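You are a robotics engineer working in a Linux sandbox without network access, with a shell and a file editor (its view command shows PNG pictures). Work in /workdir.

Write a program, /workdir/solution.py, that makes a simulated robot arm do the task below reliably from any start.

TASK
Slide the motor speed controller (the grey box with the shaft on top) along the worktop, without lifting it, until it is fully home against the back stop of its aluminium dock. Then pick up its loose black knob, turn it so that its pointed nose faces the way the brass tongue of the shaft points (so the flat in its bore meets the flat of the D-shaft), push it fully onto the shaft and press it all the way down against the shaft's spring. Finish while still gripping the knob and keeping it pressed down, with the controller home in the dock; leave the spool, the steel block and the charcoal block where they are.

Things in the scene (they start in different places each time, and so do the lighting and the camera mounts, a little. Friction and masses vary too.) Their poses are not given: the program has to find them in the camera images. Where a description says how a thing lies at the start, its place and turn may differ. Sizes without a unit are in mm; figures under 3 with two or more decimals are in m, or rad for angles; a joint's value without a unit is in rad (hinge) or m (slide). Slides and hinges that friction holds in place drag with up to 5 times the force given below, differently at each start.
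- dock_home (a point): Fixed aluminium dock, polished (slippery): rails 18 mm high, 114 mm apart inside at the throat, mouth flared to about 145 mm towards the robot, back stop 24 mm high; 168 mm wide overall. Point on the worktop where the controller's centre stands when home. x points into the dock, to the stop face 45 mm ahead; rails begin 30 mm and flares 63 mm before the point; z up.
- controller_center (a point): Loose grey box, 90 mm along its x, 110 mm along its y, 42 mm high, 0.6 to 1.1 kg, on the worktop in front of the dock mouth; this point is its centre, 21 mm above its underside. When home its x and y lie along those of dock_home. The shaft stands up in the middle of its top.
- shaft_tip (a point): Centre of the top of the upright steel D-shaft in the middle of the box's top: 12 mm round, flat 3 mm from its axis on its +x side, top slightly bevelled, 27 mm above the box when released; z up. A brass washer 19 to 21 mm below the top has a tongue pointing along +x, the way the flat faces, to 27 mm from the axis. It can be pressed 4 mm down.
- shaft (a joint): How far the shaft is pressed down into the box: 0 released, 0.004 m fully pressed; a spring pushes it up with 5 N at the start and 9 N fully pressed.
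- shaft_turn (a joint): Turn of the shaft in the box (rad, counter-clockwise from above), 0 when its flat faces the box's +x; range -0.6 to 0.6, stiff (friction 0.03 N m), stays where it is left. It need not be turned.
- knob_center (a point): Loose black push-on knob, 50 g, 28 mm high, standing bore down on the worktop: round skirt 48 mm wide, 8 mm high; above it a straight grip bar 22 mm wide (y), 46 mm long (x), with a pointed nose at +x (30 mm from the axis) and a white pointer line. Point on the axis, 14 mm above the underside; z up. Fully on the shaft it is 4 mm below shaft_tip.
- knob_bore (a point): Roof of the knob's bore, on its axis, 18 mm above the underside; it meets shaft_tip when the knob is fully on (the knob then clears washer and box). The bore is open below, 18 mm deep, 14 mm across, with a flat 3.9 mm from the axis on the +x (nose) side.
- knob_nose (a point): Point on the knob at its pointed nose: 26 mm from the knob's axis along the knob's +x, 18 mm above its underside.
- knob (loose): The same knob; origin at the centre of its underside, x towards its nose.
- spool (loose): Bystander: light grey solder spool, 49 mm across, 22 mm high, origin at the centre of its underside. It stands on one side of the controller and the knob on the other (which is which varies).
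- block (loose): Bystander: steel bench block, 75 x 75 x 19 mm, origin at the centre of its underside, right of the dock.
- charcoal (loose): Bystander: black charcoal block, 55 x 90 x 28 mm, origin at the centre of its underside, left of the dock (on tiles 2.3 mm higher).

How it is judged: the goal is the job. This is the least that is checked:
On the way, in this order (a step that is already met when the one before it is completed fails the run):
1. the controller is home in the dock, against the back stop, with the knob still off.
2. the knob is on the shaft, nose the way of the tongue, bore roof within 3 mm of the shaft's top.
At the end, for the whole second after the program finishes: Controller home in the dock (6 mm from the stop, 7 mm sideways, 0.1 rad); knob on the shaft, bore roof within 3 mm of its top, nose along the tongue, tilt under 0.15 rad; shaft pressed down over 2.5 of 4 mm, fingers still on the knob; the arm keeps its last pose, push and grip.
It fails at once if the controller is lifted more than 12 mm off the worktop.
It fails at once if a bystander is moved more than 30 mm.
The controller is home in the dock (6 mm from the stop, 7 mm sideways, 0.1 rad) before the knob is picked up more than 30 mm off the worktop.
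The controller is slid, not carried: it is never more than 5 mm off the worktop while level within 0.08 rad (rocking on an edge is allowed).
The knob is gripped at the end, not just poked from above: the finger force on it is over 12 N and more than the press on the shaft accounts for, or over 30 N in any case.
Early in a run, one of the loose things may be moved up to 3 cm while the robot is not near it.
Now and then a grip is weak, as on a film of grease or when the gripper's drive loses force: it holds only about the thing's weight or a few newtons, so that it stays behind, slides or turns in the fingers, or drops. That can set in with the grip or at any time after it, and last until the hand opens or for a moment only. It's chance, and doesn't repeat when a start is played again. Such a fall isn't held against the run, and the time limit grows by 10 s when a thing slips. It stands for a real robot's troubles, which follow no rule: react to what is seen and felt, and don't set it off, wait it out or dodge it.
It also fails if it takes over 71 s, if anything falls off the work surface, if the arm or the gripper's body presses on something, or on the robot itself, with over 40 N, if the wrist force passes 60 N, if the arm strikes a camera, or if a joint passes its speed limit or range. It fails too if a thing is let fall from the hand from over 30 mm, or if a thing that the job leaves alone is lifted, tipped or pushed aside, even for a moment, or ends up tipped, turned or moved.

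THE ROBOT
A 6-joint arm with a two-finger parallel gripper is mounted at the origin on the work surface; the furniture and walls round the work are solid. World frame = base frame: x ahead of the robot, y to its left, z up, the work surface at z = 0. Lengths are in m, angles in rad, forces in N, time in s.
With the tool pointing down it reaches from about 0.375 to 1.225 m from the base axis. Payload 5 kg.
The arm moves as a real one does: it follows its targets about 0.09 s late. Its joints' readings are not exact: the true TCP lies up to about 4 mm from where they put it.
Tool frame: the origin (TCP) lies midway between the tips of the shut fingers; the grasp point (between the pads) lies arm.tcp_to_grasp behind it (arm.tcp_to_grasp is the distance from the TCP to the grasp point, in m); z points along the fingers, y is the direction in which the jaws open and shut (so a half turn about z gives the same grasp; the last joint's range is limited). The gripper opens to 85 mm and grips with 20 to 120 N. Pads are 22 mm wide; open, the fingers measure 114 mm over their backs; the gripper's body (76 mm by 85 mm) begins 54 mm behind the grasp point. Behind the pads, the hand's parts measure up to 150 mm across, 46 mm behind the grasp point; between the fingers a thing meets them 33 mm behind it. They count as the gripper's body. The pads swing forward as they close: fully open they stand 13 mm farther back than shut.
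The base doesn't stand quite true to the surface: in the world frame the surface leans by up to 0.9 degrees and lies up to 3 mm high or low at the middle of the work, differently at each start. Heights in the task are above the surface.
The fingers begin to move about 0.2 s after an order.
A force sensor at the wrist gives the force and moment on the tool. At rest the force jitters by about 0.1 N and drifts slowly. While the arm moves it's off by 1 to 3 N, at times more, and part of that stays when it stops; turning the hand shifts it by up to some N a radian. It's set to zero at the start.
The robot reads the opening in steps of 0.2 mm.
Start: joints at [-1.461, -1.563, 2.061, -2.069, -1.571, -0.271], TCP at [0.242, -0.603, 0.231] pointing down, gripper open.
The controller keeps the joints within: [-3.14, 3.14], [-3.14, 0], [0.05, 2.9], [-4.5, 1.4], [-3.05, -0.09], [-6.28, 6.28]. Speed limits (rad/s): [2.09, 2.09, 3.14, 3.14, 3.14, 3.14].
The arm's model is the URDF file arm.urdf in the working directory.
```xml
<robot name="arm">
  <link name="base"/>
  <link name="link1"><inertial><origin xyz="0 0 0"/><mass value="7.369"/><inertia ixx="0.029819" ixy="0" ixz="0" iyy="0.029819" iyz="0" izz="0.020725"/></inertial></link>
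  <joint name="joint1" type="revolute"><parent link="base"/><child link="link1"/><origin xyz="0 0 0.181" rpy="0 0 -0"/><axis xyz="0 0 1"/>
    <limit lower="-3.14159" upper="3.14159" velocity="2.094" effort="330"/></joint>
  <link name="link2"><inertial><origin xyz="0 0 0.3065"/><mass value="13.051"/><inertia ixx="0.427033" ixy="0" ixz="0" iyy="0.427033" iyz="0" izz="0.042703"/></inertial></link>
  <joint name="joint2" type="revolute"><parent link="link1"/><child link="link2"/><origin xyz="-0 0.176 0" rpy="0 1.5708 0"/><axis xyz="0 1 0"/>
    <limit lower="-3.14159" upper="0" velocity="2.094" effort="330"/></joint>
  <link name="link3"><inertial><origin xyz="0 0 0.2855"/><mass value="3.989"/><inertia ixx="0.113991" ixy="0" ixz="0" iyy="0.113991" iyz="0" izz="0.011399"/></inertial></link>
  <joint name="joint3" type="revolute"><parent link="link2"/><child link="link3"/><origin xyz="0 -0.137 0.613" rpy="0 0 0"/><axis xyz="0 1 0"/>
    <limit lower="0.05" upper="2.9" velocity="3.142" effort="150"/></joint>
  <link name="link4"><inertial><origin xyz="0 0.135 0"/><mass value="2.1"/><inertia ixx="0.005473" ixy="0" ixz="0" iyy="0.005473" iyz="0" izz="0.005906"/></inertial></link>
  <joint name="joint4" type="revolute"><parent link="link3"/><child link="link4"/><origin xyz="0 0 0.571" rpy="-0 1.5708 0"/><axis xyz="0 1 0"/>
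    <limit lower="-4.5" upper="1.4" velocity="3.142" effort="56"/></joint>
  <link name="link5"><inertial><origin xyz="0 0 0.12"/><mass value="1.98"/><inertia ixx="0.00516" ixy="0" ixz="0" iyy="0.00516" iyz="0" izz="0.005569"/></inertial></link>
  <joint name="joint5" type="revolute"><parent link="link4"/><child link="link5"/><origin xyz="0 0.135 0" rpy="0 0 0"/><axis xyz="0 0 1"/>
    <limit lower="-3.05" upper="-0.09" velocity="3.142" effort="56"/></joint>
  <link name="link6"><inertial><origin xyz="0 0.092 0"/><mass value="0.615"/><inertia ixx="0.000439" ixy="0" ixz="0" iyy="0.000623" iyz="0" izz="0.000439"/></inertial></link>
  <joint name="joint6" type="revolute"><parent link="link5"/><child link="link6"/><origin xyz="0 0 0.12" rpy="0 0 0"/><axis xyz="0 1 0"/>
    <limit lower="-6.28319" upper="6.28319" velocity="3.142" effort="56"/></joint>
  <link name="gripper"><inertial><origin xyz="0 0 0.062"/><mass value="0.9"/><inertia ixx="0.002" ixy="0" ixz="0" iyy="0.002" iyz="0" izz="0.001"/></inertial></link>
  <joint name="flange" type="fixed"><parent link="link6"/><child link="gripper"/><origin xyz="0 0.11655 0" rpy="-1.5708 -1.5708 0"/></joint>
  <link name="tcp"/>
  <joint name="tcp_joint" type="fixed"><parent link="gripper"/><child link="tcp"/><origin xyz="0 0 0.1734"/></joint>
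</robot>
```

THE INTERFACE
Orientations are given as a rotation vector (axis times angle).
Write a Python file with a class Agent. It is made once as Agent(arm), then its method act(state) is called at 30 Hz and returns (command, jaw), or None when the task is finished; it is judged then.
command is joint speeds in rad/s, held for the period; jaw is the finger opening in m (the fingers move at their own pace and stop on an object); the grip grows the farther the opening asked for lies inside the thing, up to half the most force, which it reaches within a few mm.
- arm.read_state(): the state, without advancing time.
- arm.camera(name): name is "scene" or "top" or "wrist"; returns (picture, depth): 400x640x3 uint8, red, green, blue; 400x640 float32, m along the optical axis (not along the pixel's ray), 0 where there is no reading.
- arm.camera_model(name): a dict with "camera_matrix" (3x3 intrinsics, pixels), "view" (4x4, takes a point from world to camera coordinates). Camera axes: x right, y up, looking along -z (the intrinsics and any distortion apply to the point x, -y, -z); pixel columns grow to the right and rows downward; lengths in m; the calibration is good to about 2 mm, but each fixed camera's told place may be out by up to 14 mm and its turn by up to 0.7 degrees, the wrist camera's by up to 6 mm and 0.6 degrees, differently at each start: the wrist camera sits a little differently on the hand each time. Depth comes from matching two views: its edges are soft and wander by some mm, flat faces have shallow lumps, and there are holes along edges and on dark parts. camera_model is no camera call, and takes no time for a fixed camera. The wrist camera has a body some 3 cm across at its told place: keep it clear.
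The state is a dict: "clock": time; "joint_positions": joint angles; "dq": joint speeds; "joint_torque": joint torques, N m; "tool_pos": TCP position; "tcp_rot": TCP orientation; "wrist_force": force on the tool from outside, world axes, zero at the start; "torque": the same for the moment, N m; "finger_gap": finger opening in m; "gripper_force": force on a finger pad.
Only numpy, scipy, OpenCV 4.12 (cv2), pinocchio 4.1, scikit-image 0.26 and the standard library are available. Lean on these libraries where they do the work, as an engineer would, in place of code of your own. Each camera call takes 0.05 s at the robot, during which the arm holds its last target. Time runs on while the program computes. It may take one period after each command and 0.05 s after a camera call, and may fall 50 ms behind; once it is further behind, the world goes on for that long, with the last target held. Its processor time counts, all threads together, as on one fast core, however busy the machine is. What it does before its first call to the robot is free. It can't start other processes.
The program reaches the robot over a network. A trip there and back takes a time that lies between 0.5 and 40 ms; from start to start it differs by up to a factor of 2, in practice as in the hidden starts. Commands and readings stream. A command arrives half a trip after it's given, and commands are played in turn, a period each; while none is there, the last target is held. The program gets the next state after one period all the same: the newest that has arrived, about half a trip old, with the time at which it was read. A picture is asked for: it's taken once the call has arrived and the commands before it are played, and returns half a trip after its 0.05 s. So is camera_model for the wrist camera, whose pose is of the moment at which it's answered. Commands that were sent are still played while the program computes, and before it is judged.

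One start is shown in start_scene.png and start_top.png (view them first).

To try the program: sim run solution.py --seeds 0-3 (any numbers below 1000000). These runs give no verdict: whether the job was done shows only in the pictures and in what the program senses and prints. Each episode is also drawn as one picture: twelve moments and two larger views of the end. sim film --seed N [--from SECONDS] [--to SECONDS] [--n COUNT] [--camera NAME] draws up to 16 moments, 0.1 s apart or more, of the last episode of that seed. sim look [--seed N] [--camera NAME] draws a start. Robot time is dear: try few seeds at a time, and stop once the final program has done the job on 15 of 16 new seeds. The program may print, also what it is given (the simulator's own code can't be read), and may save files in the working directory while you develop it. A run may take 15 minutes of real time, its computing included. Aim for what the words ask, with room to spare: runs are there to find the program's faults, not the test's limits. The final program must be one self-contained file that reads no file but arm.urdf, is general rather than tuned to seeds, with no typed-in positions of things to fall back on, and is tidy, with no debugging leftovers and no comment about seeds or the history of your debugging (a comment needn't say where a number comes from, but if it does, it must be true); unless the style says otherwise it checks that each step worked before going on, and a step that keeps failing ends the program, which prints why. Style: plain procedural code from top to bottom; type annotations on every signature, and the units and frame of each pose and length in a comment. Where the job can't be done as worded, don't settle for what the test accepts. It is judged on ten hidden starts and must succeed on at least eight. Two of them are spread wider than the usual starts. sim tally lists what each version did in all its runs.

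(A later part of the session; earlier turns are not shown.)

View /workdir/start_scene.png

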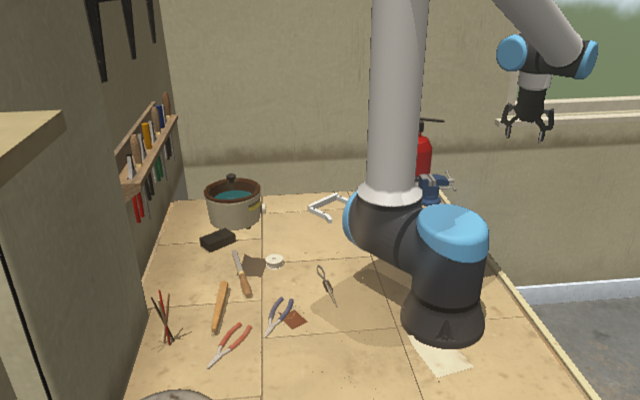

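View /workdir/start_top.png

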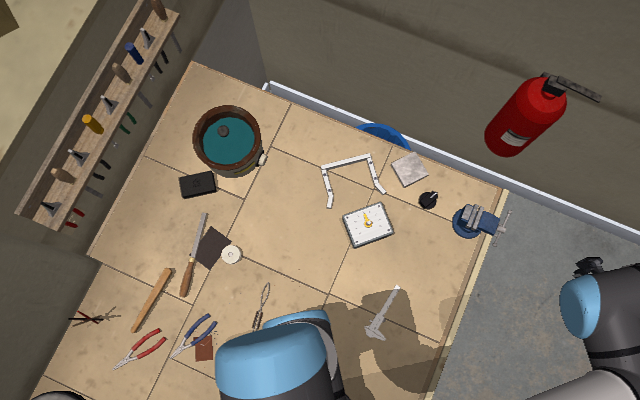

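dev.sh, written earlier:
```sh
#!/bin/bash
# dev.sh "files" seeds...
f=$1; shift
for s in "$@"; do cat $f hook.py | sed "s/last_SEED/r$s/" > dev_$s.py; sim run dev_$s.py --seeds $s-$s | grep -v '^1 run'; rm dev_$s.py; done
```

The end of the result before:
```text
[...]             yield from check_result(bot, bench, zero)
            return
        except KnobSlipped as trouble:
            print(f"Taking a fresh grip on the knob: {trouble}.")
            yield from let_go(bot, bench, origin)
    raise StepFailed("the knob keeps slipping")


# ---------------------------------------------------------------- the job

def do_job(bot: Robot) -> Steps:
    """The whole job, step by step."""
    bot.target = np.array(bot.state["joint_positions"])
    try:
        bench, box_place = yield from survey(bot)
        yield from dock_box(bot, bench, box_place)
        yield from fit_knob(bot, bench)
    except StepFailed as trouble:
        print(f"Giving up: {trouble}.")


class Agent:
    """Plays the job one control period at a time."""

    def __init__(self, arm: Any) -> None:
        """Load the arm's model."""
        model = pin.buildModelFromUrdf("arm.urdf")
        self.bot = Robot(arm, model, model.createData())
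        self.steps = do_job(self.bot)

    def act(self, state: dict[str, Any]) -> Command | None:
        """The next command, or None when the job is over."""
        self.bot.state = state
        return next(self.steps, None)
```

```bash
cd /workdir; sim run solution.py --seeds 1000-1003; sim run solution.py --seeds 1004-1007
```

```text
seed 1000: ran (30.97 s, 0.19 s of it while the program computed)
  peaks (forces smoothed over 0.04 s; joint_speed as a share of its limit): {'wrist_N': 20.18, 'joint_speed': 0.74}
  printed:
    Done: controller 1.8 mm from home, shaft pressed 5.0 mm with 17 N, knob gripped with 61 N.
seed 1001: ran (29.68 s, 0.15 s of it while the program computed)
  peaks (forces smoothed over 0.04 s; joint_speed as a share of its limit): {'wrist_N': 19.66, 'joint_speed': 0.43}
  printed:
    Done: controller 1.4 mm from home, shaft pressed 4.5 mm with 16 N, knob gripped with 61 N.
seed 1002: ran (30.76 s, 0.13 s of it while the program computed)
  peaks (forces smoothed over 0.04 s; joint_speed as a share of its limit): {'wrist_N': 20.64, 'joint_speed': 0.72}
  printed:
    Done: controller 0.7 mm from home, shaft pressed 4.3 mm with 16 N, knob gripped with 62 N.
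seed 1003: ran (29.12 s, 0.2 s of it while the program computed)
  peaks (forces smoothed over 0.04 s; joint_speed as a share of its limit): {'wrist_N': 20.39, 'joint_speed': 0.51}
  printed:
    Done: controller 1.0 mm from home, shaft pressed 4.7 mm with 15 N, knob gripped with 62 N.
seed 1000 drawn, picture: /workdir/pics/film_52_1000.png
seed 1001 drawn, picture: /workdir/pics/film_52_1001.png
seed 1002 drawn, picture: /workdir/pics/film_52_1002.png
seed 1003 drawn, picture: /workdir/pics/film_52_1003.png
4 run
seed 1004: ran (31.42 s, 0.26 s of it while the program computed)
  peaks (forces smoothed over 0.04 s; joint_speed as a share of its limit): {'wrist_N': 18.51, 'joint_speed': 0.75}
  printed:
    Done: controller 0.8 mm from home, shaft pressed 4.2 mm with 16 N, knob gripped with 61 N.
seed 1005: ran (29.2 s, 0.21 s of it while the program computed)
  peaks (forces smoothed over 0.04 s; joint_speed as a share of its limit): {'wrist_N': 17.4, 'joint_speed': 0.69}
  printed:
    Done: controller 1.5 mm from home, shaft pressed 4.9 mm with 16 N, knob gripped with 61 N.
seed 1006: ran (28.33 s, 0.09 s of it while the program computed)
  peaks (forces smoothed over 0.04 s; joint_speed as a share of its limit): {'wrist_N': 20.41, 'joint_speed': 0.74}
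  printed:
    Done: controller 0.8 mm from home, shaft pressed 4.7 mm with 16 N, knob gripped with 61 N.
seed 1007: ran (29.53 s, 0.15 s of it while the program computed)
  peaks (forces smoothed over 0.04 s; joint_speed as a share of its limit): {'wrist_N': 20.25, 'joint_speed': 0.75}
  printed:
    Done: controller 0.9 mm from home, shaft pressed 4.7 mm with 16 N, knob gripped with 61 N.
seed 1004 drawn, picture: /workdir/pics/film_56_1004.png
seed 1005 drawn, picture: /workdir/pics/film_56_1005.png
seed 1006 drawn, picture: /workdir/pics/film_56_1006.png
seed 1007 drawn, picture: /workdir/pics/film_56_1007.png
4 run
```

View /workdir/pics/film_52_1000.png

```bash
cd /workdir; sim run solution.py --seeds 1008-1011; sim run solution.py --seeds 1012-1015
```

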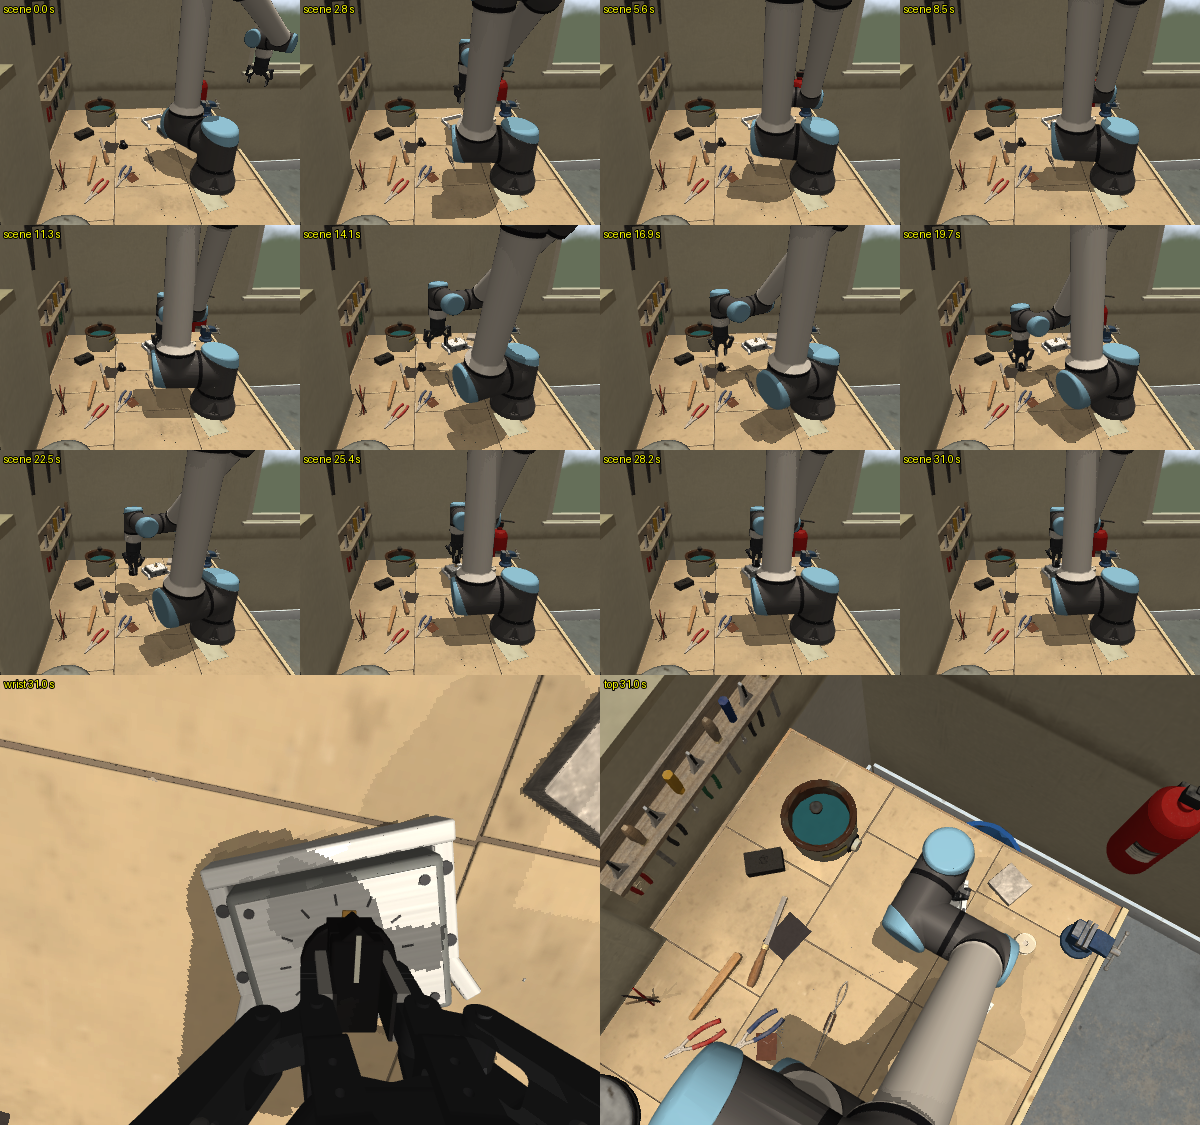

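```text
seed 1008: ran (33.0 s, 0.15 s of it while the program computed)
  peaks (forces smoothed over 0.04 s; joint_speed as a share of its limit): {'wrist_N': 19.66, 'joint_speed': 0.76}
  printed:
    Done: controller 0.7 mm from home, shaft pressed 4.6 mm with 17 N, knob gripped with 61 N.
seed 1009: ran (31.37 s, 0.19 s of it while the program computed)
  peaks (forces smoothed over 0.04 s; joint_speed as a share of its limit): {'wrist_N': 21.59, 'joint_speed': 0.76}
  printed:
    Done: controller 0.8 mm from home, shaft pressed 4.4 mm with 16 N, knob gripped with 61 N.
seed 1010: ran (29.37 s, 0.2 s of it while the program computed)
  peaks (forces smoothed over 0.04 s; joint_speed as a share of its limit): {'wrist_N': 19.22, 'joint_speed': 0.74}
  printed:
    Done: controller 0.8 mm from home, shaft pressed 5.2 mm with 18 N, knob gripped with 61 N.
seed 1011: ran (27.92 s, 0.15 s of it while the program computed)
  peaks (forces smoothed over 0.04 s; joint_speed as a share of its limit): {'wrist_N': 19.37, 'joint_speed': 0.68}
  printed:
    Done: controller 1.8 mm from home, shaft pressed 4.5 mm with 17 N, knob gripped with 61 N.
seed 1008 drawn, picture: /workdir/pics/film_60_1008.png
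seed 1009 drawn, picture: /workdir/pics/film_60_1009.png
seed 1010 drawn, picture: /workdir/pics/film_60_1010.png
seed 1011 drawn, picture: /workdir/pics/film_60_1011.png
4 run
seed 1012: ran (29.37 s, 0.14 s of it while the program computed)
  peaks (forces smoothed over 0.04 s; joint_speed as a share of its limit): {'wrist_N': 18.88, 'joint_speed': 0.73}
  printed:
    Done: controller 0.4 mm from home, shaft pressed 5.0 mm with 17 N, knob gripped with 61 N.
seed 1013: ran (28.99 s, 0.13 s of it while the program computed)
  peaks (forces smoothed over 0.04 s; joint_speed as a share of its limit): {'wrist_N': 20.62, 'joint_speed': 0.44}
  printed:
    Done: controller 0.2 mm from home, shaft pressed 4.8 mm with 16 N, knob gripped with 61 N.
seed 1014: ran (31.06 s, 0.2 s of it while the program computed)
  peaks (forces smoothed over 0.04 s; joint_speed as a share of its limit): {'wrist_N': 18.85, 'joint_speed': 0.75}
  printed:
    Done: controller 0.5 mm from home, shaft pressed 5.4 mm with 16 N, knob gripped with 61 N.
seed 1015: ran (29.38 s, 0.2 s of it while the program computed)
  peaks (forces smoothed over 0.04 s; joint_speed as a share of its limit): {'wrist_N': 19.44, 'joint_speed': 0.7}
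  printed:
    Done: controller 0.8 mm from home, shaft pressed 4.6 mm with 16 N, knob gripped with 61 N.
seed 1012 drawn, picture: /workdir/pics/film_64_1012.png
seed 1013 drawn, picture: /workdir/pics/film_64_1013.png
seed 1014 drawn, picture: /workdir/pics/film_64_1014.png
seed 1015 drawn, picture: /workdir/pics/film_64_1015.png
4 run
```

```bash
cd /workdir; python3 -c "
import cv2,glob,numpy as np
f=sorted(glob.glob('pics/film_*_10[01][0-9].png'),key=lambda s:s[-8:]);o=[]
for x in f:
  im=cv2.imread(x);o.append(np.hstack([cv2.resize(im[770:1030,190:500],(225,190)),cv2.resize(im[760:1040,720:1140],(225,190))]))
cv2.imwrite('pics/m.png',np.vstack([np.hstack(o[i:i+4]) for i in range(0,16,4)]))"; sim tally solution.py | tail -25; mkdir -p dev; mv a?.py f?.py p?.py part?.py tmp2.py probe.py trace.py hook.py ed*.py u.py dev.sh d dev/; rm -rf __pycache__; ls
```

View /workdir/pics/m.png

```text
versions 1-14: 37 runs
version 15, dev_8.py: 1 runs, on seeds 8; peak wrist force 20 N, highest fall 0 mm, largest shift of a thing to be left alone 0 mm
version 16, dev_15.py: 1 runs, on seeds 15; peak wrist force 23 N, highest fall 0 mm, largest shift of a thing to be left alone 0 mm
version 17, dev_21.py: 1 runs, on seeds 21; peak wrist force 18 N, highest fall 0 mm, largest shift of a thing to be left alone 0 mm
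version 18, dev_15.py: 1 runs, on seeds 15; peak wrist force 23 N, highest fall 0 mm, largest shift of a thing to be left alone 0 mm
version 19, dev_23.py: 1 runs, on seeds 23; peak wrist force 20 N, highest fall 0 mm, largest shift of a thing to be left alone 0 mm
version 20, dev_8.py: 1 runs, on seeds 8; peak wrist force 20 N, highest fall 0 mm, largest shift of a thing to be left alone 0 mm
version 21, dev_5.py: 1 runs, on seeds 5; peak wrist force 20 N, highest fall 0 mm, largest shift of a thing to be left alone 0 mm
version 22, dev_15.py: 1 runs, on seeds 15; peak wrist force 24 N, highest fall 0 mm, largest shift of a thing to be left alone 0 mm
version 23, dev_3.py: 1 runs, on seeds 3; peak wrist force 18 N, highest fall 46 mm, largest shift of a thing to be left alone 0 mm
version 24, dev_7.py: 1 runs, on seeds 7; peak wrist force 24 N, highest fall 10 mm, largest shift of a thing to be left alone 0 mm
version 25, dev_4.py: 1 runs, on seeds 4; peak wrist force 22 N, highest fall 0 mm, largest shift of a thing to be left alone 0 mm
version 26, solution.py as it stands: 16 runs, on seeds 1000-1015; peak wrist force 22 N, highest fall 0 mm, largest shift of a thing to be left alone 0 mm
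arm.urdf
dev
pics
solution.py
start_scene.png
start_top.png
```

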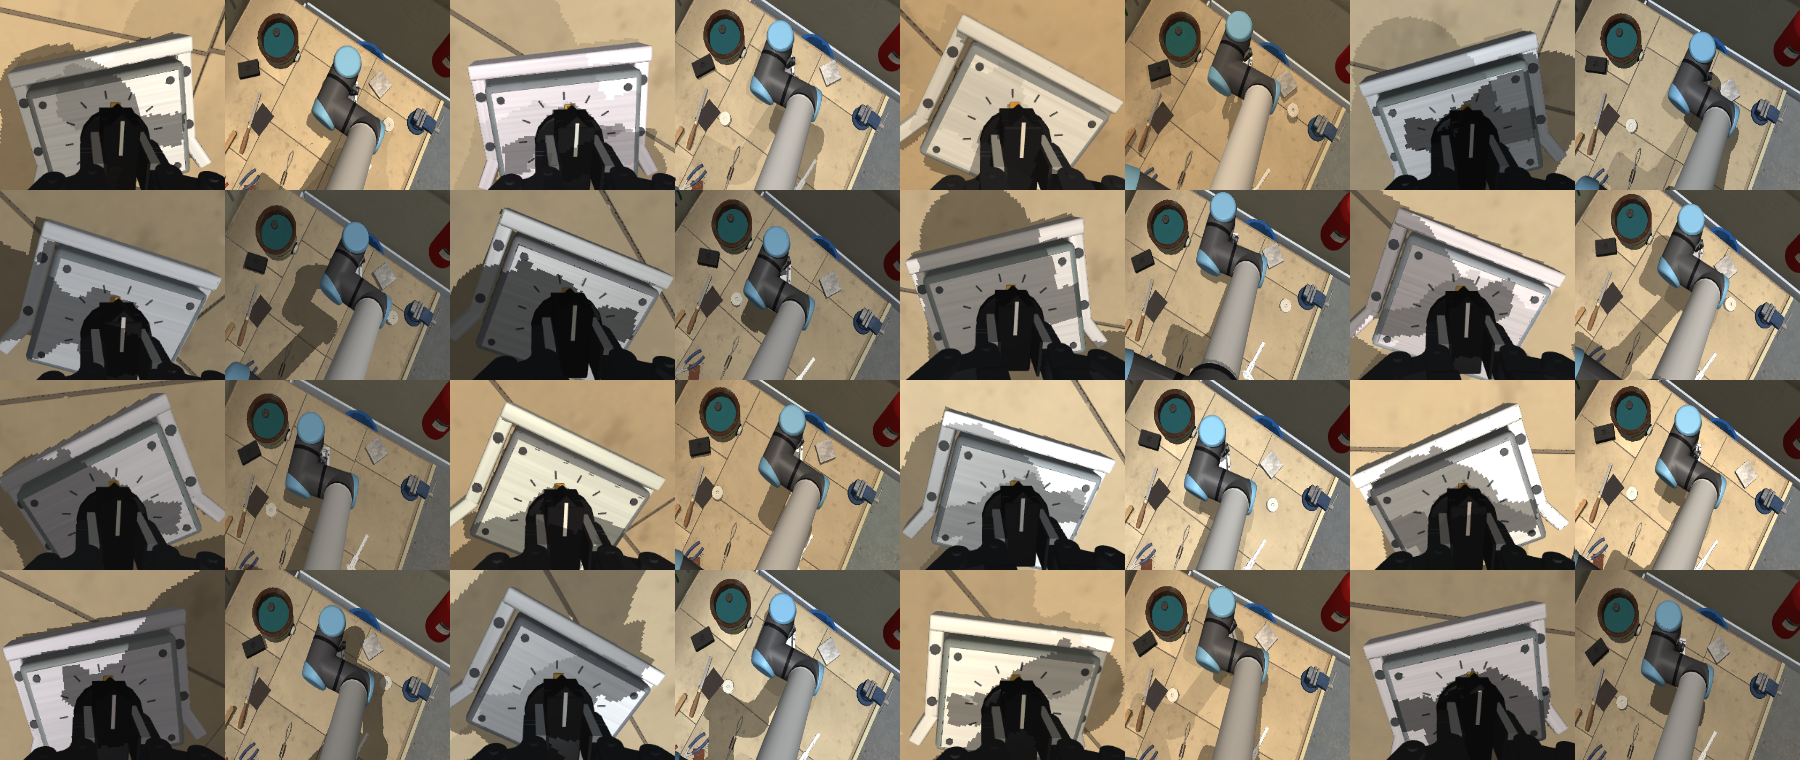

